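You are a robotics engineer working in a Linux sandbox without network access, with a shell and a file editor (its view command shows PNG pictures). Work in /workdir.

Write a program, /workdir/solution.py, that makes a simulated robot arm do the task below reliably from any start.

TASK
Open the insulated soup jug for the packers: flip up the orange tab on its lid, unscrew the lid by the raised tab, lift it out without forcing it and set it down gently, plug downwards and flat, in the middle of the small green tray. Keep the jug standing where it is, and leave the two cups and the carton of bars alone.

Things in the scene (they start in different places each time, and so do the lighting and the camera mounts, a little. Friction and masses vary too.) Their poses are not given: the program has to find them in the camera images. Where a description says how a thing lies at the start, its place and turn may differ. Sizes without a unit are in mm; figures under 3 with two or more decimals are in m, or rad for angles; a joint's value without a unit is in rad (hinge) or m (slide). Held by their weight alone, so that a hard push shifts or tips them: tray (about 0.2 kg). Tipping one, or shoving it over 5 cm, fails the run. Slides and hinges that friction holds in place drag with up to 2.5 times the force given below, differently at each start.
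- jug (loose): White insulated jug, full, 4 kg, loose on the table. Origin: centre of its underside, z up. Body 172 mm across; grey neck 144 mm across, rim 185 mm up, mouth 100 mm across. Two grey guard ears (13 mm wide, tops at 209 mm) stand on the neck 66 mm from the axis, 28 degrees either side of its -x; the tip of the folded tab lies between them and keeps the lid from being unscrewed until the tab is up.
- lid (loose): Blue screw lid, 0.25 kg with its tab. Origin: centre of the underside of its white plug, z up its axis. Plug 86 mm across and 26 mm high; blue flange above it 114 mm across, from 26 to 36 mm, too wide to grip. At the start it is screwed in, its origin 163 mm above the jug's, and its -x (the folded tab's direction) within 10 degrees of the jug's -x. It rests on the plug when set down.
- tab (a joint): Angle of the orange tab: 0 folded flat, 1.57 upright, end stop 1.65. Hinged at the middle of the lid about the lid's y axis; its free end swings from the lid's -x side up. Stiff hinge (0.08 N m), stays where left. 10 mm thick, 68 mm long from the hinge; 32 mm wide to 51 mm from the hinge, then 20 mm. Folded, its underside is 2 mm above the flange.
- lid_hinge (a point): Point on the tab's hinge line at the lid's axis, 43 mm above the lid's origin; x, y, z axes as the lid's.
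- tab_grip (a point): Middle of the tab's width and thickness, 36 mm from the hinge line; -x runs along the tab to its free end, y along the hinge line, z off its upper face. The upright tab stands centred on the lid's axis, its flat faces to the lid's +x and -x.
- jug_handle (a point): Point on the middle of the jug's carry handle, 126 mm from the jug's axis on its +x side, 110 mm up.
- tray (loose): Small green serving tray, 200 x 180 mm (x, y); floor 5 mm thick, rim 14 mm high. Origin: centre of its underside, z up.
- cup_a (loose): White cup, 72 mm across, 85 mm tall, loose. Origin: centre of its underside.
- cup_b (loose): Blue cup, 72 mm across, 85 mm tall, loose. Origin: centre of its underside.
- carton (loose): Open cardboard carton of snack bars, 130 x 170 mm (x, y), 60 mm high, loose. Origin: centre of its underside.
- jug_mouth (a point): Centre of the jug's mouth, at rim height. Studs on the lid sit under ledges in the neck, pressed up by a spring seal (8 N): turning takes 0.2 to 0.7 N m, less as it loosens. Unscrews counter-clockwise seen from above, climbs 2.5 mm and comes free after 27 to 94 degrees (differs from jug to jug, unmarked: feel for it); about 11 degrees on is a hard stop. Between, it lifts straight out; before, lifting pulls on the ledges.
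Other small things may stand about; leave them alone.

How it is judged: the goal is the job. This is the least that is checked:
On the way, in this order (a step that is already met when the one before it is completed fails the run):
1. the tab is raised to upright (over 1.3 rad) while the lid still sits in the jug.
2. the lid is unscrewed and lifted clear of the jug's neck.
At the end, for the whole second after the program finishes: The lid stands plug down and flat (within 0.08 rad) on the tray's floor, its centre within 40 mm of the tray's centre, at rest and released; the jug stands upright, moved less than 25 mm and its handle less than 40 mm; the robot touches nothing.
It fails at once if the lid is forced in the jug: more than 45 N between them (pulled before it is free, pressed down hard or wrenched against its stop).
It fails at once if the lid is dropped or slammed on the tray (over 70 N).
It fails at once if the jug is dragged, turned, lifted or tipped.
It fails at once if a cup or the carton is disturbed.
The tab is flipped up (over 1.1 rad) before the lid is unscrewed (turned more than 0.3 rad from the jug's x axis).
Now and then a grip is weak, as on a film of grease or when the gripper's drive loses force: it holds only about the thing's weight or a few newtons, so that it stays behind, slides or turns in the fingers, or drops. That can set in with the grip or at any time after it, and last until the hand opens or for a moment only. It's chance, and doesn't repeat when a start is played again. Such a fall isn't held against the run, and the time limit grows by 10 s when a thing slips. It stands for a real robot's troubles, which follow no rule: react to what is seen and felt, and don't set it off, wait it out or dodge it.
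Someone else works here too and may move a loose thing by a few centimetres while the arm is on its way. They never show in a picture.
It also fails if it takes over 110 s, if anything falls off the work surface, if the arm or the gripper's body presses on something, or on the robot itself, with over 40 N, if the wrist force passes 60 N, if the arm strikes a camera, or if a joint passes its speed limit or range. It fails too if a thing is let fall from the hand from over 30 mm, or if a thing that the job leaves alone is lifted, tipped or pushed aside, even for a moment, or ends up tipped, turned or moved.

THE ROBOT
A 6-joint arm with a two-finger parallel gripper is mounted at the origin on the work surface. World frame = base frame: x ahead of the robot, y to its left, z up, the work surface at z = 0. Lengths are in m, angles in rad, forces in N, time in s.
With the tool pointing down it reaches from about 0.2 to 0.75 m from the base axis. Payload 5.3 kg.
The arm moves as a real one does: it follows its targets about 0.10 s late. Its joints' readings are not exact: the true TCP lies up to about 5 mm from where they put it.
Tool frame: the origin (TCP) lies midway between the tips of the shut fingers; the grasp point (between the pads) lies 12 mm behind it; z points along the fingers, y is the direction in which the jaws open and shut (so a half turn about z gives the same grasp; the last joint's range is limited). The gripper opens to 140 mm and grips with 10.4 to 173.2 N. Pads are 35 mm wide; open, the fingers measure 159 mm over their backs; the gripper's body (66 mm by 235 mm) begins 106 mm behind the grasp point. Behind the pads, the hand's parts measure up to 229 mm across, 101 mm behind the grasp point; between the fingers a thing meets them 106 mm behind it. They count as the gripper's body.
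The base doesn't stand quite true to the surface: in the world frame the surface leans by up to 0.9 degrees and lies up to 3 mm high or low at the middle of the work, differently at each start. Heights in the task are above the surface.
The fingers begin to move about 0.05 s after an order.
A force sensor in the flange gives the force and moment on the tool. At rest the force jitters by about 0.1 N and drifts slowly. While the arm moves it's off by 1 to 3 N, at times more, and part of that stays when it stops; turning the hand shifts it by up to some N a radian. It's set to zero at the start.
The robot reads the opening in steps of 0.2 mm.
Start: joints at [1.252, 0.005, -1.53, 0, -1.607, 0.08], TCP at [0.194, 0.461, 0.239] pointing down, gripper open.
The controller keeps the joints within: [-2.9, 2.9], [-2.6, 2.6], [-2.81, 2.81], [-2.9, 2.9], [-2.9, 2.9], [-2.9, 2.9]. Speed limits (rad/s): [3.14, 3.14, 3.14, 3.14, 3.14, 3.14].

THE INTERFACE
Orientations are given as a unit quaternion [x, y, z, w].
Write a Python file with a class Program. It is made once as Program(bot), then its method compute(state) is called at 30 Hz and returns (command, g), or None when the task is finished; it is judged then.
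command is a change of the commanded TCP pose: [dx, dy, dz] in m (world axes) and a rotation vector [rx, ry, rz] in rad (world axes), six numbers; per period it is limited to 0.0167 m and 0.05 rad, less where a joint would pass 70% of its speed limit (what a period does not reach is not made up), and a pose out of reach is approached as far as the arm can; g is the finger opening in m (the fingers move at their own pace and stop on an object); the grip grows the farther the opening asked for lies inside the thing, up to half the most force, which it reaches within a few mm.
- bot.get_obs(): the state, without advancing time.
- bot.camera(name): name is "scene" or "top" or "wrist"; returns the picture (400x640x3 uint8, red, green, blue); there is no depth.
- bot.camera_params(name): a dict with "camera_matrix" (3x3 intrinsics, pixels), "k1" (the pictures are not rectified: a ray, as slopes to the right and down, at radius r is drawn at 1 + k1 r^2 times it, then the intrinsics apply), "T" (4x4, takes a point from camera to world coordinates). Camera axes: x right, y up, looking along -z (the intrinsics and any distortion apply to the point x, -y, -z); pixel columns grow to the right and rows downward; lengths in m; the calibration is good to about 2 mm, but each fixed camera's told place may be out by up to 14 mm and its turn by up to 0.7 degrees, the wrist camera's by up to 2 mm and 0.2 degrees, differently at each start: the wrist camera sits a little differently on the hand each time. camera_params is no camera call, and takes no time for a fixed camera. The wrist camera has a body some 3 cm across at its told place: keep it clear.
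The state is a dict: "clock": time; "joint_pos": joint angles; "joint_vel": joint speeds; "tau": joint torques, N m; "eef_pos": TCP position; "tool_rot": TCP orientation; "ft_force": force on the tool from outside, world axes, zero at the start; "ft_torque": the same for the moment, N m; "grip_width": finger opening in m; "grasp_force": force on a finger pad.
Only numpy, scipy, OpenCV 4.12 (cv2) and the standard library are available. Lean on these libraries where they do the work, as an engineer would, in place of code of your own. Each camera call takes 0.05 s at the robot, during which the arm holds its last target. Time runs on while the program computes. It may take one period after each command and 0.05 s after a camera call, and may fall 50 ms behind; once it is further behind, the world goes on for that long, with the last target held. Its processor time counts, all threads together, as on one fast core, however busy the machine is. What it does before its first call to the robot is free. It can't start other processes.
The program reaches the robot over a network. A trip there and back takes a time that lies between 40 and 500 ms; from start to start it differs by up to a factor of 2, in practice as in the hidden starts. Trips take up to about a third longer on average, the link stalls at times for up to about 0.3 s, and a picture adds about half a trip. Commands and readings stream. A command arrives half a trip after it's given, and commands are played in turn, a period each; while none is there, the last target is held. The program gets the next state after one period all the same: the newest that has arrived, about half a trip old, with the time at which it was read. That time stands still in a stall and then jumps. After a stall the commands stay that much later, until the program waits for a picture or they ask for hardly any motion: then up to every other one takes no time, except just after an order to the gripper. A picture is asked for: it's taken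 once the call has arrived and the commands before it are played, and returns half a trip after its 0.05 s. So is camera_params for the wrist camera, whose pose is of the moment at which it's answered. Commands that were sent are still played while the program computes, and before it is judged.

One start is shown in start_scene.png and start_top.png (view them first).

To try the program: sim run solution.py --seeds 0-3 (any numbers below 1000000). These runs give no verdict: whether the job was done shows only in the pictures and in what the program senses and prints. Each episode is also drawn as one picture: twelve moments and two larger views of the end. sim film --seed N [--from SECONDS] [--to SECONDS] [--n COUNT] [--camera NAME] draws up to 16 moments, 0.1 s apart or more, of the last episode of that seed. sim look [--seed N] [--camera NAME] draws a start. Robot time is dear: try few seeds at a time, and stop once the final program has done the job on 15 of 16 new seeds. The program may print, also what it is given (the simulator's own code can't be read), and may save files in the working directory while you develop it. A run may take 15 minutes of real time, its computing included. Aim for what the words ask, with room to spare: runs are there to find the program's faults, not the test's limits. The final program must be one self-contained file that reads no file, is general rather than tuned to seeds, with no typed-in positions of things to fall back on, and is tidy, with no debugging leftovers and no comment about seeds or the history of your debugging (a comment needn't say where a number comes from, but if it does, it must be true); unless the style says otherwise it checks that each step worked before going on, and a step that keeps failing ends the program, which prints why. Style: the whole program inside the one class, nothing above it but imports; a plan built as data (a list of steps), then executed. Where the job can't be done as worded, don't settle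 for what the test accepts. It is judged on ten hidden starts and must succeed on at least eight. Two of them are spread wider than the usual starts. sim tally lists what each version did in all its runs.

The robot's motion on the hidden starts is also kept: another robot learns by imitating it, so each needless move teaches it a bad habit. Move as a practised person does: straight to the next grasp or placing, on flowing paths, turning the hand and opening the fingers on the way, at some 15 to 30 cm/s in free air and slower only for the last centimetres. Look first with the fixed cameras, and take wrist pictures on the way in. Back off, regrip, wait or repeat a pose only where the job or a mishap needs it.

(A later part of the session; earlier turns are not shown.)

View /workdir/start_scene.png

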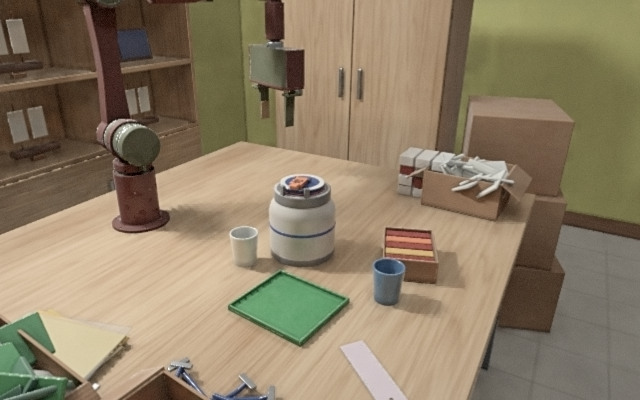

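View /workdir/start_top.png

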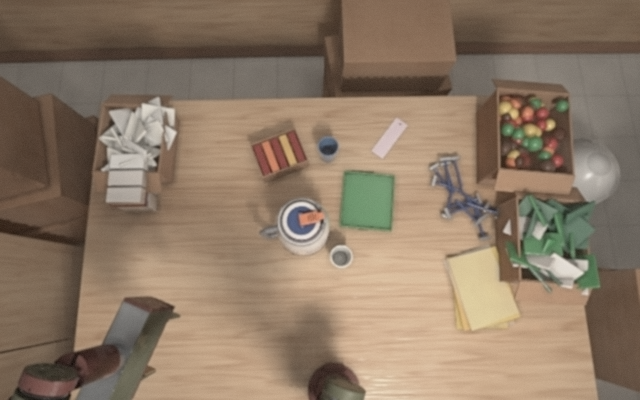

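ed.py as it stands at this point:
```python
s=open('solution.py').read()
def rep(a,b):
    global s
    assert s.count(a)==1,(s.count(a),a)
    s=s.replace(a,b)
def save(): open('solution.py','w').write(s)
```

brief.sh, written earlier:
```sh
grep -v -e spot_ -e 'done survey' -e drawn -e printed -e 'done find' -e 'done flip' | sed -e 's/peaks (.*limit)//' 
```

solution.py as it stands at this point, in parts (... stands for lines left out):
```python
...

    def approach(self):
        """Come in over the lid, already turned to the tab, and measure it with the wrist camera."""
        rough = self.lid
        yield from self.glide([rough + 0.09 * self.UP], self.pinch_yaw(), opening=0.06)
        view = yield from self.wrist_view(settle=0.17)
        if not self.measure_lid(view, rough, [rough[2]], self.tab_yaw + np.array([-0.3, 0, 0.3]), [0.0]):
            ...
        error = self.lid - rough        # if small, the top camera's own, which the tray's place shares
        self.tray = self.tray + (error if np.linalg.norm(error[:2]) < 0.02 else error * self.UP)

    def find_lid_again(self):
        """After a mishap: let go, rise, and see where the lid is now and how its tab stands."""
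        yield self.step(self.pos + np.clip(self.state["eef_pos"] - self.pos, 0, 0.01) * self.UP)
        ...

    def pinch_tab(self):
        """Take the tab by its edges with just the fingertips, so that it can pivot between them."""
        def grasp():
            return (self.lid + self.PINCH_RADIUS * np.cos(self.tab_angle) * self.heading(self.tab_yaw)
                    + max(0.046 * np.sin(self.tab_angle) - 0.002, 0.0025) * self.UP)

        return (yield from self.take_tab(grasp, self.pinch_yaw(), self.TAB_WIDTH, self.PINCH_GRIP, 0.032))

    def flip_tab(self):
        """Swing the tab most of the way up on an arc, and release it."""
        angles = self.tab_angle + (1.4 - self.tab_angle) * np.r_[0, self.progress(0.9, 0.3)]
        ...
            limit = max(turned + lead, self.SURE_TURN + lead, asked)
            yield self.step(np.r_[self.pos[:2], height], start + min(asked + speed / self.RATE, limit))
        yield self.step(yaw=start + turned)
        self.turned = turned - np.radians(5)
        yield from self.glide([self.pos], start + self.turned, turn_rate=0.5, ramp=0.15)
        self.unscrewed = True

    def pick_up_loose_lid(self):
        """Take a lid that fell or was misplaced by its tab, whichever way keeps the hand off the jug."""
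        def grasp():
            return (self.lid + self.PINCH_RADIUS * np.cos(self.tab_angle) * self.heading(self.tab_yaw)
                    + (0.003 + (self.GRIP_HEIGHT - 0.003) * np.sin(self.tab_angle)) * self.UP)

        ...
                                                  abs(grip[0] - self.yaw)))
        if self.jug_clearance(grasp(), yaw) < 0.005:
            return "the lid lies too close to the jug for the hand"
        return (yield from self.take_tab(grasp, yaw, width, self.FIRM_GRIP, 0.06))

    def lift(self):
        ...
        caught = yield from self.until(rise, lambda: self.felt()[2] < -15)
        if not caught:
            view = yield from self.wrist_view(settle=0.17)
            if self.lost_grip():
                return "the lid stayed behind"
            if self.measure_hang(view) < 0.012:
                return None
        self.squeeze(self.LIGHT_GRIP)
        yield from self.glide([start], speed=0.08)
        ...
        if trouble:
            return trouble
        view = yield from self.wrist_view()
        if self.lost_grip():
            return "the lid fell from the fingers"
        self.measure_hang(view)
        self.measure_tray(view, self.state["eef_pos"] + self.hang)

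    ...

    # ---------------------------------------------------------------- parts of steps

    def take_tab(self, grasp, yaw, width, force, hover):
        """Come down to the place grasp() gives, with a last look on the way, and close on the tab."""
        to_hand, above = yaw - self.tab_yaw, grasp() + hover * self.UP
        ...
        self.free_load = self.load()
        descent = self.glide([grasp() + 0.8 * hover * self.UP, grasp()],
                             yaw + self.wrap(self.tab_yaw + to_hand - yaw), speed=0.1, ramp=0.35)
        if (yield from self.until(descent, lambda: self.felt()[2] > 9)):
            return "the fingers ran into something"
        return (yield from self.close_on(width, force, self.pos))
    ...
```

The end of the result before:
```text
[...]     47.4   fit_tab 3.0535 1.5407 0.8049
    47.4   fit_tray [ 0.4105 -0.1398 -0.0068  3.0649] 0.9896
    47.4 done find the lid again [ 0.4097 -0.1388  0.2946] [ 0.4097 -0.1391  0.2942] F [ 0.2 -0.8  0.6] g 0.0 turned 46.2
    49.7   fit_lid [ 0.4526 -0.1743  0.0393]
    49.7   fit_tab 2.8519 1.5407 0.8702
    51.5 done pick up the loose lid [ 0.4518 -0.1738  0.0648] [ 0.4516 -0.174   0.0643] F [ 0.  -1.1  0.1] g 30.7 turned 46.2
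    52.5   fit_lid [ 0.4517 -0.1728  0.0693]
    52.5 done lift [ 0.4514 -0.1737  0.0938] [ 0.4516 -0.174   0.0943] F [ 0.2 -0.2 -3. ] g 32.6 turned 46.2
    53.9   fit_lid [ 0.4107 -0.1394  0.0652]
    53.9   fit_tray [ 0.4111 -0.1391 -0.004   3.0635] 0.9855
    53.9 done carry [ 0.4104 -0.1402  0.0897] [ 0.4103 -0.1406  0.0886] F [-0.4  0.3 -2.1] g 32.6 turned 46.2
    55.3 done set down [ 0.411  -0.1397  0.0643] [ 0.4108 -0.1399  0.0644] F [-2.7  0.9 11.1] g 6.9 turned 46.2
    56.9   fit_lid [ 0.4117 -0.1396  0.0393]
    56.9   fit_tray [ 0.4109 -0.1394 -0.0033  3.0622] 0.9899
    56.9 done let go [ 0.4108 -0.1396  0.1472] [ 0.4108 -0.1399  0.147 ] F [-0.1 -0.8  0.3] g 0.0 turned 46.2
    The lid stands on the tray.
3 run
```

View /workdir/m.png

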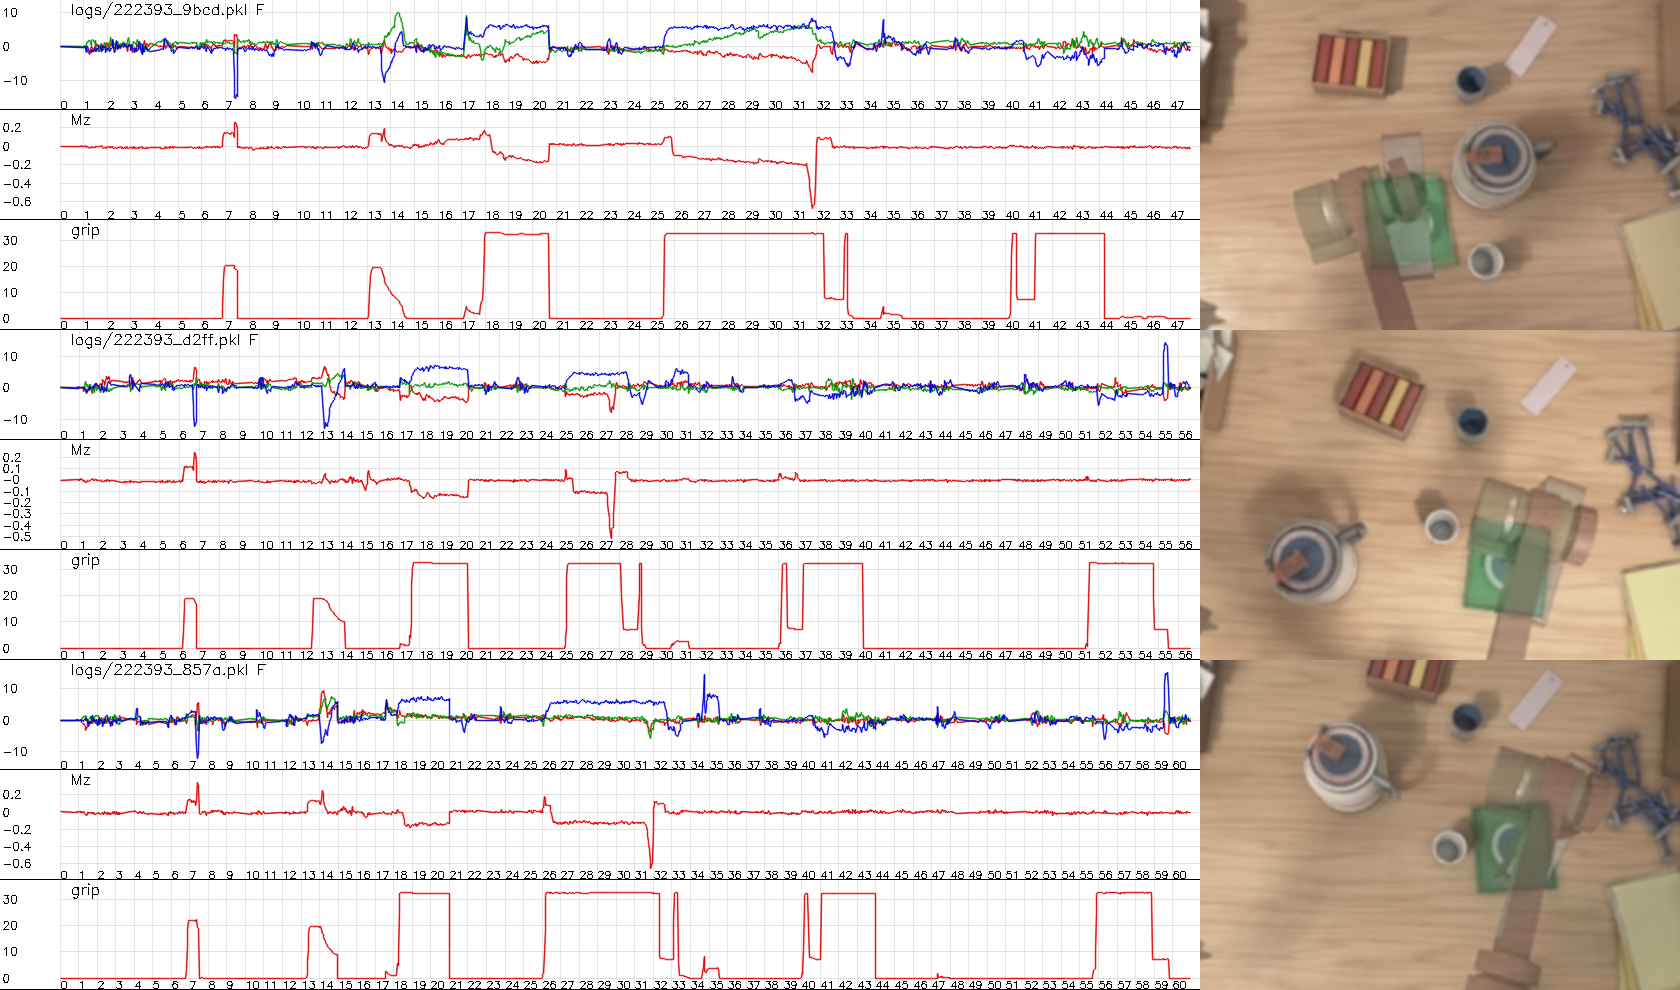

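```bash
cd /workdir; python3 - <<'E'
from ed import *
import ed
a=ed.s.index("        rough = self.lid\n");b=ed.s.index("    def find_lid_again(")
rep(ed.s[a:b],'''        for _ in range(2):      # once more only if the jug was not where it was expected
            rough, yaw = self.lid, self.pinch_yaw()
            yield from self.glide([self.viewpoint(self.pinch_point(), yaw, 0.06)], yaw, opening=0.06)
            view = yield from self.wrist_view()
            if not self.measure_lid(view, rough, [rough[2]], self.tab_yaw + np.array([-0.3, 0, 0.3]), [0.0]):
                return "the wrist camera doesn't show the lid"
            error = self.lid - rough        # if small, the top camera's own, which the tray's place shares
            self.tray = self.tray + (error if np.linalg.norm(error[:2]) < 0.02 else error * self.UP)
            if np.linalg.norm(error[:2]) < 0.035:
                break
        self.jug, self.closed_yaw = self.lid, self.tab_yaw

''')
a=ed.s.index("        def grasp():\n            return (self.lid + self.PINCH_RADIUS * np.cos(self.tab_angle) * self.heading(self.tab_yaw)\n                    + max(");b=ed.s.index("    def flip_tab(")
rep(ed.s[a:b],'''        return (yield from self.take_tab(self.pinch_point, self.pinch_yaw(), self.TAB_WIDTH, self.PINCH_GRIP))

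''')
rep("self.take_tab(grasp, yaw, width, self.FIRM_GRIP, 0.06))","self.take_tab(grasp, yaw, width, self.FIRM_GRIP))")
a=ed.s.index("    def take_tab(");b=ed.s.index("        if (yield from self.until(descent, lambda: self.felt()[2] > 9)):")
rep(ed.s[a:b],'''    def pinch_point(self):
        return (self.lid + self.PINCH_RADIUS * np.cos(self.tab_angle) * self.heading(self.tab_yaw)
                + max(0.046 * np.sin(self.tab_angle) - 0.002, 0.0025) * self.UP)

    def viewpoint(self, grasp, yaw, height):
        """Above the grasp, or above the lid's middle if the hand would hide the lid from its camera."""
        hidden = (grasp - self.lid) @ self.heading(yaw) > 0
        return np.r_[(self.lid if hidden else grasp)[:2], grasp[2] + height]

    def take_tab(self, grasp, yaw, width, force):
        """Come down to the place grasp() gives and close on the tab; after a mishap, look on the way."""
        to_hand = yaw - self.tab_yaw
        if self.mishap:
            above = self.viewpoint(grasp(), yaw, 0.06)
            over = np.r_[above[:2], self.pos[2]]
            yield from self.glide([over, over, above], yaw, opening=0.06, speed=0.22)
            if not (yield from self.measure_lid_closely([self.tab_angle])):
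                return "the lid is no longer under the hand"
        self.free_load = self.load()
        descent = self.glide([grasp() + 0.045 * self.UP, grasp()], yaw + self.wrap(self.tab_yaw + to_hand - yaw),
                             opening=0.046 if self.in_jug else 0.06, speed=0.15)
''')
rep('''            if self.lost_grip():
                return "the lid stayed behind"
            if self.measure_hang(view) < 0.012:
                return None
''','''            slid = self.measure_hang(view)
            if self.lost_grip() or (slid == np.inf and not self.touching()):
                return "the lid stayed behind"
            if slid < 0.012:
                return None
''')
rep('''        if self.lost_grip():
            return "the lid fell from the fingers"
        self.measure_hang(view)
''','''        if self.lost_grip() or (self.measure_hang(view) == np.inf and not self.touching()):
            return "the lid fell from the fingers"
''')
rep("turned - np.radians(5)","turned - np.radians(4.5)")
save()
E
cat solution.py; awk 'length>120' solution.py; python3 -m pyflakes solution.py
```

```bash
cd /workdir; python3 mk.py; sim run dev.py --seeds 12-15 | sh brief.sh; python3 sheet.py 4
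```

View /workdir/m.png

```text
import cv2
import numpy as np
from scipy.interpolate import BPoly
from scipy.optimize import least_squares, minimize
from scipy.signal.windows import tukey
from scipy.spatial.transform import Rotation
from scipy.stats import siegelslopes


class Program:
    """Flip up the jug's tab, unscrew the lid by it and stand the lid on the tray.

    The job is the list of steps in make_plan. A step is a generator of commands that returns
    nothing if it worked and the reason if it didn't. The hand points straight down throughout.
    """

    RATE = 30.0
    UP = np.array([0.0, 0.0, 1.0])
    MAX_FAILURES = 4

    # Sizes in m. The lid's place is the centre of its top face, where a white ring frames a blue disc.
    DISC_RADIUS, RING_RADIUS = 0.0437, 0.0566
    LID_HEIGHT, LID_TOP_IN_JUG, HINGE_HEIGHT = 0.036, 0.199, 0.007
    TAB_LENGTH, TAB_WIDTH, TAB_THICKNESS = 0.068, 0.032, 0.010
    JUG_RADIUS = 0.086
    TRAY_SIZE, TRAY_FLOOR = (0.200, 0.180, 0.014), 0.005
    PAD_WIDTH, FINGER_THICKNESS, BODY_HALF_SIZE = 0.035, 0.0094, (0.033, 0.118)
    WORK_CENTRE, WORK_REACH = (0.45, 0.0), 0.55

    PINCH_RADIUS = 0.032        # from the hinge, between its lugs and the jug's ears
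    GRIP_HEIGHT = 0.025         # of the fingertips over the lid, on the upright tab
    WIDE_OPEN = 0.14
    GRIP_STIFFNESS = 37e3       # N per m that the opening asked for lies inside the tab
    FIRM_GRIP, PINCH_GRIP, LIGHT_GRIP = 32.0, 20.0, 7.0
    SINK_SPEED = 0.003
    PUSHABLE_ANGLE = 0.75       # from here on a finger can get behind the tab and push it upright
    SURE_TURN, FULL_TURN = np.radians(28), np.radians(120)      # the thread's stop lies between these
    LID_MATCH = 0.42            # least score at which spot_lid has found the lid
    ALL_YAWS, TAB_ANGLES = np.arange(0, 2 * np.pi, 0.3), (0.0, 0.4, 0.8, 1.1, 1.35, 1.57)   # first guesses

    def __init__(self, bot):
        self.bot = bot
        self.state = bot.get_obs()
        self.home, self.home_yaw = np.array(self.state["eef_pos"], float), self.hand_yaw()
        self.pos, self.yaw, self.opening = self.home, self.home_yaw, self.WIDE_OPEN     # as commanded
        self.wrist_camera = None
        self.lid = self.tab_yaw = self.tray = self.tray_yaw = None
        self.jug = None             # where the lid's top is while it sits in the jug
        self.closed_yaw = None      # the tab's direction before any turning
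        self.drag = None            # torque that turning the lid takes
        self.hang = None            # from the TCP to the held lid
        self.free_load = None       # force and moment read while touching nothing
        self.tab_angle = self.turned = self.gripped_width = 0.0
        self.in_jug, self.unscrewed, self.placed, self.mishap = True, False, False, False
        self.commands = self.execute(self.make_plan())

    def compute(self, state):
        self.state = state
        return next(self.commands, None)

    # ---------------------------------------------------------------- the plan

    def make_plan(self):
        """Rows of: name, action, when it is needed, the step to go back to if it fails."""
        def always():
            return True

        def folded():
            return self.in_jug and self.tab_angle < self.PUSHABLE_ANGLE

        def loose():
            return not self.in_jug and not self.placed

        def to_place():
            return not self.placed

        again = "find the lid again"
        return [
            ("survey", self.survey, always, "survey"),
            ("approach the jug", self.approach, always, "survey"),
            (again, self.find_lid_again, lambda: self.mishap, again),
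            ("pinch the tab", self.pinch_tab, folded, again),
            ("flip the tab", self.flip_tab, folded, again),
            ("straddle the tab", self.straddle_tab, lambda: self.in_jug, again),
            ("push the tab up", self.push_tab_up, lambda: self.in_jug and self.tab_angle < 1.05, again),
            ("grip the raised tab", self.grip_raised_tab, lambda: self.in_jug, again),
            ("unscrew", self.unscrew, lambda: not self.unscrewed, again),
            ("pick up the loose lid", self.pick_up_loose_lid, loose, again),
            ("lift", self.lift, to_place, again),
            ("carry", self.carry, to_place, again),
            ("set down", self.set_down, to_place, again),
            ("let go", self.let_go, to_place, again),
        ]

    def execute(self, plan):
        names = [row[0] for row in plan]
        index, failures = 0, dict.fromkeys(names, 0)
        while index < len(plan):
            name, action, needed, fallback = plan[index]
            trouble = (yield from action()) if needed() else None
            if trouble is None:
                index += 1
                continue
            failures[name] += 1
            print(f"{self.state['clock']:.1f} s, {name}: {trouble}")
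            if failures[name] >= self.MAX_FAILURES:
                print(f"Giving up: '{name}' failed {failures[name]} times.")
                return
            index, self.mishap = names.index(fallback), self.jug is not None
        print("The lid stands on the tray.")

    # ---------------------------------------------------------------- the steps

    def survey(self):
        """Find lid, tab and tray roughly from above."""
        if self.wrist_camera is None:
            self.calibrate_wrist_camera()
        view = self.top_view()
        lid_score, lid = self.spot_lid(view, self.WORK_CENTRE, self.WORK_REACH, [self.LID_TOP_IN_JUG])
        tray_score, tray, tray_yaw = self.spot_tray(view, self.WORK_CENTRE, self.WORK_REACH, 0.0)
        if lid_score < self.LID_MATCH or tray_score < 0.4:
            yield from self.glide([self.home], self.home_yaw)
            return "the top camera doesn't show both the lid and the tray"
        self.lid, self.tray, self.tray_yaw = lid, tray, tray_yaw
        self.tab_yaw = self.fit_tab(view, lid, self.ALL_YAWS, [0.0])[0]

    def approach(self):
        """Come in over the lid, already turned to the tab, and measure it with the wrist camera."""
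        for _ in range(2):      # once more only if the jug was not where it was expected
            rough, yaw = self.lid, self.pinch_yaw()
            yield from self.glide([self.viewpoint(self.pinch_point(), yaw, 0.06)], yaw, opening=0.06)
            view = yield from self.wrist_view()
            if not self.measure_lid(view, rough, [rough[2]], self.tab_yaw + np.array([-0.3, 0, 0.3]), [0.0]):
                return "the wrist camera doesn't show the lid"
            error = self.lid - rough        # if small, the top camera's own, which the tray's place shares
            self.tray = self.tray + (error if np.linalg.norm(error[:2]) < 0.02 else error * self.UP)
            if np.linalg.norm(error[:2]) < 0.035:
                break
        self.jug, self.closed_yaw = self.lid, self.tab_yaw

    def find_lid_again(self):
        """After a mishap: let go, rise, and see where the lid is now and how its tab stands."""
        yield self.step(self.pos + np.clip(self.state["eef_pos"] - self.pos, 0, 0.01) * self.UP)
        if self.opening < 0.09:
            self.opening = max(self.opening, self.state["grip_width"]) + 0.02
            yield from self.pause(0.3)
        yield from self.glide([np.r_[self.pos[:2], self.jug[2] + 0.1]], opening=0.1, speed=0.2)
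        levels = [self.jug[2], self.tray[2] + self.LID_HEIGHT]
        view = yield from self.wrist_view()
        score, lid = self.spot_lid(view, self.pos, 0.3, levels)
        for viewpoint in (self.pos, self.home):     # from home the arm hides nothing from the top camera
            if score < self.LID_MATCH:
                yield from self.glide([np.r_[viewpoint[:2], self.pos[2]]], self.choose_yaw(self.yaw, viewpoint))
                score, lid = self.spot_lid(self.top_view(), self.WORK_CENTRE, self.WORK_REACH, levels)
        if score < self.LID_MATCH or not 0.22 < np.linalg.norm(lid[:2]) < 0.76:
            return "no lid lying top up is in sight and in reach"
        if np.linalg.norm((lid - self.pos)[:2]) > 0.07:
            yield from self.glide([np.r_[lid[:2], self.pos[2]]], self.choose_yaw(self.yaw, lid))
            view = yield from self.wrist_view()
        if not self.measure_lid(view, lid, levels, self.ALL_YAWS, self.TAB_ANGLES):
            return "the lid and its tab can't be made out"
        self.turned = self.wrap(self.tab_yaw - self.closed_yaw - 1.0, np.pi) + 1.0
        offset = self.lid - self.jug
        self.in_jug = not self.unscrewed or (np.linalg.norm(offset[:2]) < 0.015 and abs(offset[2]) < 0.012)
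        self.placed = np.linalg.norm((self.lid - self.tray)[:2]) < 0.1 and self.stands_on_tray(view)

    def pinch_tab(self):
        """Take the tab by its edges with just the fingertips, so that it can pivot between them."""
        return (yield from self.take_tab(self.pinch_point, self.pinch_yaw(), self.TAB_WIDTH, self.PINCH_GRIP))

    def flip_tab(self):
        """Swing the tab most of the way up on an arc, and release it."""
        angles = self.tab_angle + (1.4 - self.tab_angle) * np.r_[0, self.progress(0.9, 0.3)]
        arc = np.outer(0.043 * np.cos(angles), self.heading(self.tab_yaw)) + np.outer(0.039 * np.sin(angles), self.UP)
        arc += self.pos - arc[0]
        held_to = self.pos[2]

        def swing():
            for point in arc[1:]:
                yield self.step(point)
            yield from self.pause(0.13)
            self.opening = self.WIDE_OPEN
            yield from self.pause(0.17)

        def overloaded():
            nonlocal held_to
            if self.touching():
                held_to = max(held_to, self.state["eef_pos"][2])
            return np.linalg.norm(self.felt()[:3]) > 28

        if (yield from self.until(swing(), overloaded)):
            return "the tab resists too much"
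        if held_to < (arc[0, 2] + arc[-1, 2]) / 2:
            return "the tab slipped from the fingers"

    def straddle_tab(self):
        """Turn the wide open hand to the tab's flat faces, and see from the side how far up it is."""
        yaw = self.choose_yaw(self.tab_yaw + np.pi / 2, self.lid, room=max(self.FULL_TURN - self.turned, 0.3))
        above = self.lid + (self.GRIP_HEIGHT + 0.005) * self.UP
        yield from self.glide([np.r_[above[:2], self.pos[2]], above], yaw, opening=self.WIDE_OPEN,
                              speed=0.15, turn_rate=1.4, ramp=0.3)
        if not (yield from self.measure_lid_closely(self.TAB_ANGLES)):
            return "the lid is no longer under the hand"
        if self.tab_angle < self.PUSHABLE_ANGLE:
            return "the tab isn't up"
        self.jug = np.r_[self.lid[:2], self.jug[2]]
        self.free_load = self.load()

    def push_tab_up(self):
        """Close a finger behind a tab that still leans far, rising with its tip so that it doesn't jam."""
        def opening(angle):
            return 2 * self.TAB_LENGTH * np.cos(angle) + self.TAB_THICKNESS

        above, first = self.pos, self.tab_angle - 0.1
        for angle in first + (1.4 - first) * self.progress(0.8, 0.3):
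            self.opening = opening(angle)
            yield self.step(above + self.TAB_LENGTH * (np.sin(angle) - np.sin(first)) * self.UP)
            if np.linalg.norm(self.felt()[:3]) > 20:
                return "the tab resists too much"
        yield from self.glide([above], opening=self.opening + 0.006, speed=0.1)

    def grip_raised_tab(self):
        """Close on the tab's flat faces, over the lid's axis, which sets the tab fully upright."""
        grasp = np.r_[self.lid[:2], self.pos[2] - 0.002]
        return (yield from self.close_on(self.TAB_THICKNESS, self.FIRM_GRIP, grasp, self.SINK_SPEED))

    def unscrew(self):
        """Turn until the stop is felt, then come back to the middle of the free stretch before it.

        The lid is held a little down against its seal, so that the studs don't rub on the ledges and
        the torque stays level. Where the stop may come, the command never gets far ahead of the
        hand's last known heading, which bounds the push on the stop whatever the link's delay.
        """
        start, history = self.yaw - self.turned, []
        lowest, speed = self.pos[2] - 0.003, 0.0
        creep, lead = np.radians(10), np.radians(3.4)
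        while True:
            turned = self.yaw - start + self.wrap(self.hand_yaw() - self.yaw)
            push, torque = self.felt()[2], -self.felt()[5]
            if not self.touching() or self.state["grip_width"] > self.TAB_THICKNESS + 0.003:
                return "the tab turned in the fingers"
            history.append((turned, torque))
            before = [t for a, t in history if max(history[0][0] + 0.03, turned - 0.15) < a < turned - 0.02]
            level = np.median(before) if len(before) > 2 else self.drag
            self.drag = level if self.drag is None else self.drag
            if torque > (1.0 if level is None else level + 0.15):
                break
            if turned > self.FULL_TURN:
                return "no stop within the thread's length"
            asked = self.yaw - start
            height = max(self.pos[2] - self.SINK_SPEED / self.RATE * (push < 2.5), lowest)
            braking = np.sqrt(creep ** 2 + 3.0 * max(self.SURE_TURN - asked, 0))
            speed = 0.0 if push < -4 and height > lowest else min(speed + 2.0 / self.RATE, 0.7, braking)
            limit = max(turned + lead, self.SURE_TURN + lead, asked)
            yield self.step(np.r_[self.pos[:2], height], start + min(asked + speed / self.RATE, limit))
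        yield self.step(yaw=start + turned)
        self.turned = turned - np.radians(4.5)
        yield from self.glide([self.pos], start + self.turned, turn_rate=0.5, ramp=0.15)
        self.unscrewed = True

    def pick_up_loose_lid(self):
        """Take a lid that fell or was misplaced by its tab, whichever way keeps the hand off the jug."""
        def grasp():
            return (self.lid + self.PINCH_RADIUS * np.cos(self.tab_angle) * self.heading(self.tab_yaw)
                    + (0.003 + (self.GRIP_HEIGHT - 0.003) * np.sin(self.tab_angle)) * self.UP)

        grips = [(self.choose_yaw(self.tab_yaw, grasp()), self.TAB_WIDTH)]
        if self.tab_angle > 1.3:
            grips.append((self.choose_yaw(self.tab_yaw + np.pi / 2, grasp()), self.TAB_THICKNESS))
        yaw, width = min(grips, key=lambda grip: (-min(self.jug_clearance(grasp(), grip[0]), 0.03),
                                                  abs(grip[0] - self.yaw)))
        if self.jug_clearance(grasp(), yaw) < 0.005:
            return "the lid lies too close to the jug for the hand"
        return (yield from self.take_tab(grasp, yaw, width, self.FIRM_GRIP))

    def lift(self):
        """Lift straight up; out of the jug at first with a grip so light that it slides rather than forces."""
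        start = self.pos
        self.hang = self.lid - start
        on_tray = np.linalg.norm((self.lid - self.tray)[:2]) < 0.07
        top = self.lid[2] + 0.03 if on_tray else self.jug[2] + 0.072
< truncated lines 282-510 >
            yield command
            if happened():
                return True
        return False

    def progress(self, cruise_time, ramp):
        """Share of a move done after each period, with smooth ramps at both ends."""
        total = max(cruise_time + ramp, 2 * np.sqrt(cruise_time * ramp), 0.15)
        speed = tukey(int(np.ceil(total * self.RATE)) + 2, min(1.0, 2 * ramp / total))[1:-1]
        return np.cumsum(speed) / speed.sum()

    def glide(self, points, yaw=None, opening=None, speed=0.28, turn_rate=1.0, ramp=0.45):
        """Follow the Bezier curve from here through the control points to the last one."""
        curve = BPoly(np.array([self.pos, *points])[:, None], [0, 1])
        u = np.linspace(0, 1, 100)
        length = np.r_[0, np.cumsum(np.linalg.norm(np.diff(curve(u), axis=0), axis=1) + 1e-9)]
        yaw0, opening0 = self.yaw, self.opening
        turn = 0.0 if yaw is None else yaw - yaw0
        for s in self.progress(max(length[-1] / speed, abs(turn) / turn_rate), ramp):
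            if opening is not None:
                self.opening = opening0 + s * (opening - opening0)
            yield self.step(curve(np.interp(s * length[-1], length, u)), yaw0 + s * turn)

    def hand_pose(self):
        pose = np.eye(4)
        pose[:3, :3] = Rotation.from_quat(self.state["tool_rot"]).as_matrix()
        pose[:3, 3] = self.state["eef_pos"]
        return pose

    def hand_yaw(self):
        pose = self.hand_pose()
        return np.arctan2(pose[1, 0], pose[0, 0])

    @staticmethod
    def heading(yaw):
        return np.array([np.cos(yaw), np.sin(yaw), 0.0])

    @staticmethod
    def wrap(angle, period=2 * np.pi):
        return (angle + period / 2) % period - period / 2

    # ---------------------------------------------------------------- cameras

    @staticmethod
    def project(camera, points):
        local = (points - camera["T"][:3, 3]) @ camera["T"][:3, :3]
        slope = local[..., :2] / local[..., 2:] * [-1, 1]
        slope = slope * (1 + camera["k1"] * np.minimum((slope ** 2).sum(-1, keepdims=True), 3.0))
        return slope * np.diag(camera["camera_matrix"])[:2] + camera["camera_matrix"][:2, 2]

    @staticmethod
    def unproject(camera, pixels, level, axis=2):
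        """Where the pixels' rays meet the plane on which the given coordinate is level."""
        slope = cv2.undistortPoints(np.reshape(pixels, (-1, 1, 2)).astype(float), camera["camera_matrix"],
                                    np.array([camera["k1"], 0, 0, 0]))[:, 0]
        rays = np.c_[slope * [1, -1], -np.ones(len(slope))] @ camera["T"][:3, :3].T
        eye = camera["T"][:3, 3]
        return eye + rays * ((level - eye[axis]) / rays[:, [axis]])

    def find_edges(self, image, camera, points, normals, reach, weights):
        """Steepest rise of a colour mix along each normal: its pixel, and the colours before and after."""
        pixels = self.project(camera, points)
        across = self.project(camera, points + 0.001 * normals) - pixels
        across /= np.linalg.norm(across, axis=1, keepdims=True)
        offsets = np.arange(-reach - 2, reach + 2.01, 0.25)
        samples = (pixels[:, None] + offsets[:, None] * across[:, None]).astype(np.float32)
        colours = cv2.remap(image, samples, None, cv2.INTER_CUBIC) + 1
        rise = cv2.GaussianBlur(np.gradient(colours @ np.float32(weights), axis=1), (13, 1), 2.5)
        rows, best = np.arange(len(pixels)), rise[:, 8:-8].argmax(1) + 8
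        a, b, c = (rise[rows, best + k] for k in (-1, 0, 1))
        found = offsets[best] + 0.25 * np.clip((a - c) / (2 * (a - 2 * b + c) - 1e-9), -0.5, 0.5)
        return pixels + found[:, None] * across, colours[rows, best - 8], colours[rows, best + 8]

    def silhouette(self, camera, solids, corner=(0, 0), shape=(400, 640)):
        """Picture (0 to 1) of convex solids given by their vertices, in a window starting at corner."""
        picture = np.zeros((shape[0] * 3, shape[1] * 3), np.uint8)
        for vertices in solids:
            pixels = (self.project(camera, vertices) - corner) * 3 + 1
            cv2.fillConvexPoly(picture, cv2.convexHull(np.int32(np.round(pixels * 16))), 255, shift=4)
        return cv2.resize(picture, shape[::-1], interpolation=cv2.INTER_AREA).astype(np.float32) / 255

    @staticmethod
    def box(xs, ys, zs):
        return np.array([[x, y, z] for x in xs for y in ys for z in zs])

    @staticmethod
    def circle(count):
        angles = np.linspace(0, 2 * np.pi, count, endpoint=False)
        return np.c_[np.cos(angles), np.sin(angles), np.zeros(count)]

    def calibrate_wrist_camera(self):
        """Fix the camera's pose on the hand from where it sees the corners of the open fingers."""
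        told = self.bot.camera_params("wrist")
        image = self.bot.camera("wrist").astype(np.float32)
        self.state = self.bot.get_obs()
        camera = dict(told, T=np.linalg.inv(self.hand_pose()) @ told["T"])
        face, back = self.PAD_WIDTH / 2, self.state["grip_width"] / 2 + self.FINGER_THICKNESS
        corners, pixels = np.array([[face, back, 0], [face, -back, 0]]), []
        for corner, side in zip(corners, (1, -1)):
            for reach in (8, 3):
                along = corner + np.linspace(0.004, 0.04, 30)[:, None] * [0, 0.07 * side, -1]
                edge = self.find_edges(image, camera, along, np.array([0, side, 0]), reach, [1, 1, 1])[0]
                edge = self.unproject(camera, edge, face, axis=0)
                slope, y0 = siegelslopes(edge[:, 1], edge[:, 2])
                tip = corner - np.linspace(0.0015, 0.004, 6)[:, None] * [0, side, 0]
                edge = self.find_edges(image, camera, tip, np.array([1, 0, 0]), reach, [1, 1, 1])[0]
                z = np.median(self.unproject(camera, edge, face, axis=0)[:, 2])
                corner = np.array([face, y0 + slope * z, z])
            pixels.append(self.project(camera, corner))
        shift = least_squares(lambda d: (self.project(camera, corners - d) - pixels).ravel(),
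                              np.zeros(3), x_scale=0.001).x
        if np.abs(shift).max() < 0.006:
            camera["T"][:3, 3] += shift
        self.wrist_camera = camera

    def top_view(self):
        image = self.bot.camera("top").astype(np.float32)
        return image, self.bot.camera_params("top"), np.ones(image.shape[:2], np.float32)

    def wrist_view(self, settle=0.33):
        """Let the arm settle; return the picture, its camera, and where the hand leaves it clear."""
        yield from self.pause(settle)
        image = self.bot.camera("wrist").astype(np.float32)
        self.state = self.bot.get_obs()
        inner = self.state["grip_width"] / 2
        fingers = [np.r_[self.box((-0.019, 0.019), (inner - 0.001, inner + 0.011), [0.001]),
                         self.box((-0.019, 0.019), (inner - 0.001, inner + 0.019), [-0.1])] * [1, side, 1]
                   for side in (1, -1)]
        clear = 1 - self.silhouette(self.wrist_camera, fingers)
        body_row = self.project(self.wrist_camera, np.array([0.033, 0, -0.100]))[1]
        clear[int(min(body_row, 300)):] = 0
        return image, dict(self.wrist_camera, T=self.hand_pose() @ self.wrist_camera["T"]), clear

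    # ---------------------------------------------------------------- finding things

    def flatten(self, view, layer, centre, reach, level, cell):
        """Resample a layer of a view onto a level square; hidden cells are 0."""
        ticks = np.arange(-reach, reach, cell)
        grid = np.stack(np.meshgrid(centre[0] + ticks, centre[1] + ticks, [level], indexing="ij"), -1)[:, :, 0]
        pixels = self.project(view[1], grid).astype(np.float32)
        return cv2.remap(np.atleast_3d(layer) * view[2][..., None], pixels, None, cv2.INTER_LINEAR), grid

    @staticmethod
    def tint(image, channel, other, low, high):
        """How far one colour channel outweighs another: 0 at a share of low, 1 at high."""
        a, b = image[..., channel], image[..., other]
        return np.clip(((a - b) / (a + b + 10) - low) / (high - low), 0, 1)

    def green(self, image):
        return self.tint(image, 1, 0, 0.0, 0.1) * self.tint(image, 1, 2, 0.0, 0.06)

    def orange(self, image):
        return self.tint(image, 0, 1, 0.12, 0.17)

    def spot_lid(self, view, centre, reach, levels):
        """Best match of a blue disc in a white ring with orange on it: (score, centre of its top)."""
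        image, cell = view[0], max(0.003, reach / 130)
        blue, orange = self.tint(image, 2, 0, 0.03, 0.13), self.orange(image)
        red, green, blue_light = cv2.split(image)
        brightest, darkest = cv2.max(cv2.max(red, green), blue_light), cv2.min(cv2.min(red, green), blue_light)
        white = np.clip((darkest / (brightest + 1) - 0.68) / 0.12, 0, 1) * (brightest > 90)
        layers = np.dstack([blue + orange, white - blue, blue, orange, np.ones_like(blue)])
        radius = np.hypot(*np.mgrid[-20:21, -20:21]) * cell
        disc, ring = radius < self.DISC_RADIUS, (radius > self.DISC_RADIUS) & (radius < self.RING_RADIUS)
        matches = []
        for level in levels:
            flat, grid = self.flatten(view, layers, centre, reach, level, cell)
            filled, framed, blue_share, orange_share, disc_seen, ring_seen = (
                cv2.filter2D(flat[..., layer], -1, np.float32(zone / zone.sum()))
                for layer, zone in ((0, disc), (1, ring), (2, disc), (3, disc), (4, disc), (4, ring)))
            score = (filled / np.maximum(disc_seen, 0.6) + framed / np.maximum(ring_seen, 0.6)) / 2
            score *= (blue_share > 0.15) & (orange_share > 0.02)
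            best = np.unravel_index(score.argmax(), score.shape)
            matches.append((score[best], grid[best]))
        return max(matches, key=lambda match: match[0])

    def fit_lid(self, view, centre):
        """Centre of the lid's top, in all three axes, from the edges of its white ring; None if unseen."""
        image, camera, clear = view
        spokes = self.circle(150)
        for reach in (9, 5, 3):
            pixels, radii = [], []
            for radius, side in ((self.DISC_RADIUS, 1), (self.RING_RADIUS, -1)):
                edge, dark, light = self.find_edges(image, camera, centre + radius * spokes, side * spokes,
                                                    reach if side > 0 else min(reach, 4), [1, 0, 0])
                good = (np.ptp(light, axis=1) < 0.25 * light.max(1)) & (dark[:, 0] < 0.7 * light[:, 0])
                good &= dark[:, 2] > (1.2 * dark[:, 0] if side > 0 else 0.92 * dark[:, 1])
                good &= cv2.remap(clear, np.float32(edge[:, None]), None, cv2.INTER_LINEAR)[:, 0] > 0.9
                pixels += list(edge[good])
                radii += [radius] * good.sum()
            if len(pixels) < 40:
                return None
            fit = least_squares(
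                lambda c: np.linalg.norm(self.unproject(camera, pixels, c[2]) - c, axis=1) - radii,
                centre, loss="soft_l1", f_scale=0.0003, x_scale=0.001, gtol=None, xtol=1e-5)
            centre = fit.x
        return centre if np.median(np.abs(fit.fun)) < 0.0008 else None

    def locate_lid(self, view, near, levels):
        """Centre of the lid's top from its best match around a place, else from the place itself; or None."""
        score, guess = self.spot_lid(view, near, 0.16, levels)
        lid = self.fit_lid(view, guess) if score > self.LID_MATCH else None
        return self.fit_lid(view, near) if lid is None else lid

    def fit_outline(self, view, layer, solids, starts, steps, window, owned=1.0):
        """Parameters for which solids(parameters) best covers the layer, and the overlap reached.

        Outside the owned part of the picture, colour that the solids leave uncovered doesn't count.
        """
        _, camera, clear = view
        x, y, width, height = cv2.boundingRect(np.int32(np.clip(self.project(camera, window), 0, [639, 399])))
        seen, weight, owned = (part[y:y + height, x:x + width] for part in np.broadcast_arrays(layer, clear, owned))

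        def mismatch(parameters):
            drawn = self.silhouette(camera, solids(parameters), (x, y), seen.shape)
            return -2 * (drawn * seen * weight).sum() / (((drawn + seen * np.maximum(drawn, owned)) * weight).sum() + 1)

        fits = [minimize(mismatch, start, method="Nelder-Mead",
                         options=dict(initial_simplex=np.vstack([start, start + np.diag(steps)]),
                                      maxfev=35 * len(steps), xatol=min(steps) / 30, fatol=1e-3))
                for start in sorted(np.array(starts, float), key=mismatch)[:1 + len(starts) // 40]]
        fit = min(fits, key=lambda result: result.fun)
        return fit.x, -fit.fun

    def fit_tab(self, view, centre, yaws, angles):
        """Direction in which the tab folds and its angle, tried from the given guesses; and the overlap."""
        parts = [self.box((-0.005, 0.051), (-0.016, 0.016), (-0.005, 0.005)),
                 self.box((0.051, 0.068), (-0.010, 0.010), (-0.005, 0.005))]
        hinge = centre + self.HINGE_HEIGHT * self.UP
        limits = (angles[0], angles[0]) if len(angles) == 1 else (0.0, 1.7)

        def solids(pose):
            turn = Rotation.from_euler("ZY", [pose[0], -np.clip(pose[1], *limits)]).as_matrix()
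            return [hinge + part @ turn.T for part in parts]

        # Against the blue and white of the lid any warm colour is the tab; against the table only orange is.
        on_lid = self.silhouette(view[1], [centre + (self.RING_RADIUS - 0.002) * self.circle(24)])
        layer = on_lid * self.tint(view[0], 0, 2, 0.1, 0.22) + (1 - on_lid) * self.orange(view[0])
        pose, overlap = self.fit_outline(
            view, layer, solids, [(y, a) for y in yaws for a in angles], (0.1, 0.05),
            hinge + self.box((-0.07, 0.07), (-0.07, 0.07), (0, 0.04)), on_lid)
        return pose[0], np.clip(pose[1], *limits), overlap

    def spot_tray(self, view, centre, reach, level, near_yaw=None):
        """Best match of the green rectangle: (score, centre of its underside, yaw)."""
        cell, (length, width, height) = reach / 50, self.TRAY_SIZE
        flat, grid = self.flatten(view, 1.5 * self.green(view[0]) - 0.5, centre, reach, level + height, cell)
        span = round(0.14 / cell)
        x, y = np.mgrid[-span:span + 1, -span:span + 1] * cell
        matches = []
        for yaw in np.arange(0, np.pi, 0.13) if near_yaw is None else near_yaw + 0.07 * np.arange(-5, 6):
            c, s = np.cos(yaw), np.sin(yaw)
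            zone = (np.abs(c * x + s * y) < length / 2) & (np.abs(c * y - s * x) < width / 2)
            score = cv2.filter2D(flat, -1, np.float32(zone / zone.sum()), borderType=cv2.BORDER_CONSTANT)
            best = np.unravel_index(score.argmax(), score.shape)
            matches.append((score[best], grid[best] - height * self.UP, yaw))
        return max(matches, key=lambda match: match[0])
```

```text
seed 12: ran (27.08 s, 1.2 s of it while the program computed)
  : {'wrist_N': 13.71, 'joint_speed': 0.43}
    logs/222587_8e5b.pkl
    0.4   fit_tab 1.4342 0.0 0.7869
    4.8   fit_lid [ 0.531 -0.219  0.203]
    4.8   fit_tab 1.3929 0.0 0.9699
    4.8 done approach the jug [ 0.5306 -0.2067  0.2621] [ 0.5304 -0.2073  0.2615] F [-1.1  0.4 -0.1] g 0.0 turned 0.0
    6.5 done pinch the tab [ 0.5372 -0.1873  0.2063] [ 0.5367 -0.1876  0.2055] F [-0.   0.7  0.5] g 15.7 turned 0.0
    10.0   fit_lid [ 0.5321 -0.2206  0.2027]
    10.0   fit_tab 1.4149 1.1768 0.961
    10.0 done straddle the tab [ 0.5307 -0.2195  0.2328] [ 0.531 -0.219  0.233] F [-0.3  1.9  0.2] g 0.0 turned 0.0
    11.3 done grip the raised tab [ 0.5327 -0.2201  0.2293] [ 0.5321 -0.2206  0.2272] F [-0.9 -0.1  3.9] g 27.4 turned 0.0
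    16.7 done unscrew [ 0.5323 -0.2204  0.2283] [ 0.5321 -0.2206  0.2272] F [-0.5  1.1  7.3] g 32.5 turned 60.7
    18.5   fit_lid [ 0.5317 -0.2217  0.2741]
    18.5 done lift [ 0.5321 -0.2209  0.3   ] [ 0.5321 -0.2206  0.2996] F [-1.   0.6 -2.5] g 32.5 turned 60.7
    21.8   fit_lid [0.4181 0.2744 0.0764]
    21.8   fit_tray [ 0.424   0.2735 -0.0012  3.0516] 0.991
    21.8 done carry [0.4184 0.2751 0.102 ] [0.418  0.2751 0.1009] F [-1.   0.2 -2.1] g 32.5 turned 60.7
    23.5 done set down [0.4244 0.2747 0.0663] [0.4242 0.2742 0.0663] F [-4.7 -0.9 11.8] g 7.1 turned 60.7
    25.1   fit_lid [0.4242 0.2735 0.0395]
    25.1   fit_tray [ 0.4242  0.2736 -0.0009  3.0513] 0.9917
    25.1 done let go [0.4241 0.2745 0.1499] [0.4242 0.2742 0.1498] F [-0.5  0.7 -0.3] g 0.0 turned 60.7
    The lid stands on the tray.
seed 13: ran (30.62 s, 1.02 s of it while the program computed)
  : {'wrist_N': 15.44, 'joint_speed': 0.43}; upsets: ['tray was moved 32 mm at 23.7 s']
    logs/222588_19d9.pkl
    0.5   fit_tab -0.1465 0.0 0.8713
    5.1   fit_lid [ 0.5647 -0.2204  0.1993]
    5.1   fit_tab -0.1 0.0 0.9653
    5.1 done approach the jug [ 0.5813 -0.2069  0.2622] [ 0.5812 -0.2073  0.2615] F [2.9 2.8 0.2] g 0.0 turned 0.0
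    6.8 done pinch the tab [ 0.5967 -0.2234  0.2019] [ 0.5965 -0.2236  0.2018] F [3.3 2.3 0.6] g 12.6 turned 0.0
    10.4   fit_lid [ 0.5629 -0.2205  0.1982]
    10.4   fit_tab -0.1007 1.195 0.9335
    10.4 done straddle the tab [ 0.5638 -0.2209  0.2305] [ 0.5647 -0.2204  0.2293] F [5.8 0.6 0.4] g 0.0 turned 0.0
    11.8 done grip the raised tab [ 0.5628 -0.2198  0.2242] [ 0.5629 -0.2205  0.2232] F [ 5.2 -0.4  1.5] g 23.5 turned 0.0
    19.5 done unscrew [ 0.5635 -0.2201  0.2235] [ 0.5629 -0.2205  0.2223] F [4.2 2.4 6.3] g 32.5 turned 73.1
    21.4   fit_lid [ 0.5632 -0.2204  0.2725]
    21.4 done lift [ 0.5629 -0.2204  0.2964] [ 0.5629 -0.2205  0.2954] F [ 4.   2.6 -2.3] g 32.5 turned 73.1
    24.9   fit_lid [0.6817 0.2532 0.0734]
    24.9   fit_tray [ 0.6439  0.2101 -0.0014  3.029 ] 0.9912
    24.9 done carry [0.6811 0.2534 0.0968] [0.6807 0.253  0.0951] F [ 3.5  2.7 -2.9] g 32.5 turned 73.1
    27.1 done set down [0.644  0.2107 0.0666] [0.6433 0.2103 0.0668] F [ 0.   1.  14.8] g 7.7 turned 73.1
    28.7   fit_lid [0.6447 0.2105 0.0428]
    28.7   fit_tray [ 0.6445  0.2104 -0.0011  3.0252] 0.9703
    28.7 done let go [0.6432 0.2105 0.1501] [0.6433 0.2103 0.1496] F [ 3.6  1.9 -0.2] g 0.0 turned 73.1
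    The lid stands on the tray.
seed 14: ran (31.62 s, 0.76 s of it while the program computed)
  : {'wrist_N': 15.52, 'joint_speed': 0.43}
    logs/222588_2c4c.pkl
    0.5   fit_tab 0.3187 0.0 0.7871
    4.9   fit_lid [ 0.6474 -0.1323  0.2014]
    4.9   fit_tab 0.3002 0.0 0.9662
    4.9 done approach the jug [ 0.6533 -0.1137  0.2622] [ 0.6531 -0.1142  0.2615] F [-0.2  0.8 -0. ] g 0.0 turned 0.0
    6.7 done pinch the tab [ 0.6783 -0.1226  0.2032] [ 0.678  -0.1229  0.2039] F [0.1 0.4 1. ] g 18.6 turned 0.0
    10.3   fit_lid [ 0.646  -0.1338  0.2002]
    10.3   fit_tab 0.2937 1.1825 0.8085
    10.3 done straddle the tab [ 0.6469 -0.134   0.2332] [ 0.6474 -0.1323  0.2314] F [-0.3  0.3  0.2] g 0.0 turned 0.0
    11.7 done grip the raised tab [ 0.6455 -0.1321  0.2249] [ 0.646  -0.1338  0.2252] F [ 1.7  2.2 -2.6] g 28.2 turned 0.0
    20.3 done unscrew [ 0.6465 -0.1337  0.2244] [ 0.646  -0.1338  0.2222] F [-0.9  3.5  4.9] g 34.1 turned 74.8
    22.7   fit_lid [ 0.6471 -0.1344  0.2734]
    22.7 done lift [ 0.6459 -0.1345  0.2957] [ 0.646  -0.1338  0.2954] F [ 0.2  1.  -3.2] g 32.5 turned 74.8
    25.8   fit_lid [0.4999 0.246  0.0747]
    25.8   fit_tray [0.5122 0.2453 0.0001 0.0552] 0.9911
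    25.8 done carry [0.4984 0.246  0.0966] [0.4981 0.2458 0.0957] F [-1.1  0.9 -3.2] g 32.5 turned 74.8
    27.7 done set down [0.511  0.2457 0.0634] [0.5108 0.2452 0.0635] F [-1.3  0.9  3.3] g 8.4 turned 74.8
    29.7   fit_lid [0.5127 0.2457 0.0402]
    29.7   fit_tray [0.5126 0.2455 0.0008 0.0533] 0.9918
    29.7 done let go [0.5107 0.2455 0.1514] [0.5108 0.2452 0.1511] F [-0.   1.1 -0.1] g 0.0 turned 74.8
    The lid stands on the tray.
seed 15: ran (31.02 s, 1.12 s of it while the program computed)
  : {'wrist_N': 15.4, 'joint_speed': 0.44}
    logs/222587_bd98.pkl
    0.4   fit_tab 2.2289 0.0 0.8716
    3.6   fit_lid [0.4258 0.1596 0.1972]
    3.6   fit_tab 2.2336 0.0 0.971
    3.6 done approach the jug [0.4247 0.1698 0.2619] [0.4246 0.1692 0.2615] F [-2.8  0.4  0.1] g 0.0 turned 0.0
    5.3 done pinch the tab [0.4062 0.1852 0.2003] [0.4061 0.1849 0.1997] F [-3.6 -0.4  1. ] g 12.1 turned 0.0
    8.9   fit_lid [0.427  0.1604 0.196 ]
    8.9   fit_tab 2.2467 1.0364 0.9567
    8.9 done straddle the tab [0.4258 0.1591 0.2269] [0.4258 0.1596 0.2272] F [ 0.7 -0.9  0.7] g 0.0 turned 0.0
    10.8 done push the tab up [0.4259 0.1601 0.2404] [0.4258 0.1596 0.2272] F [-0.7 -0.4  0. ] g 0.4 turned 0.0
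    11.7 done grip the raised tab [0.4275 0.1601 0.2262] [0.427  0.1604 0.2225] F [ 0.9 -4.8  5.4] g 18.2 turned 0.0
    21.1 done unscrew [0.4273 0.1601 0.2243] [0.427  0.1604 0.2225] F [-5.  -2.   7.9] g 32.5 turned 87.1
    23.1   fit_lid [0.4278 0.1596 0.268 ]
    23.1 done lift [0.4273 0.1601 0.2961] [0.427  0.1604 0.2956] F [-2.2  0.3 -2.1] g 32.5 turned 87.1
    25.8   fit_lid [ 0.5062 -0.1079  0.0704]
    25.8   fit_tray [ 0.5043 -0.1121 -0.0054  3.1068] 0.9864
    25.8 done carry [ 0.5059 -0.1077  0.0982] [ 0.5057 -0.1081  0.0973] F [-2.5 -0.2 -1.8] g 32.5 turned 87.1
    27.4 done set down [ 0.5042 -0.1116  0.0651] [ 0.504  -0.1119  0.0651] F [-7.2  0.1 14.2] g 7.0 turned 87.1
    29.1   fit_lid [ 0.5049 -0.1124  0.0365]
    29.1   fit_tray [ 0.5043 -0.1121 -0.0052  3.1061] 0.9686
    29.1 done let go [ 0.5038 -0.1115  0.1456] [ 0.504  -0.1119  0.1456] F [-2.4 -0.4  0.1] g 0.0 turned 87.1
    The lid stands on the tray.
4 run
```

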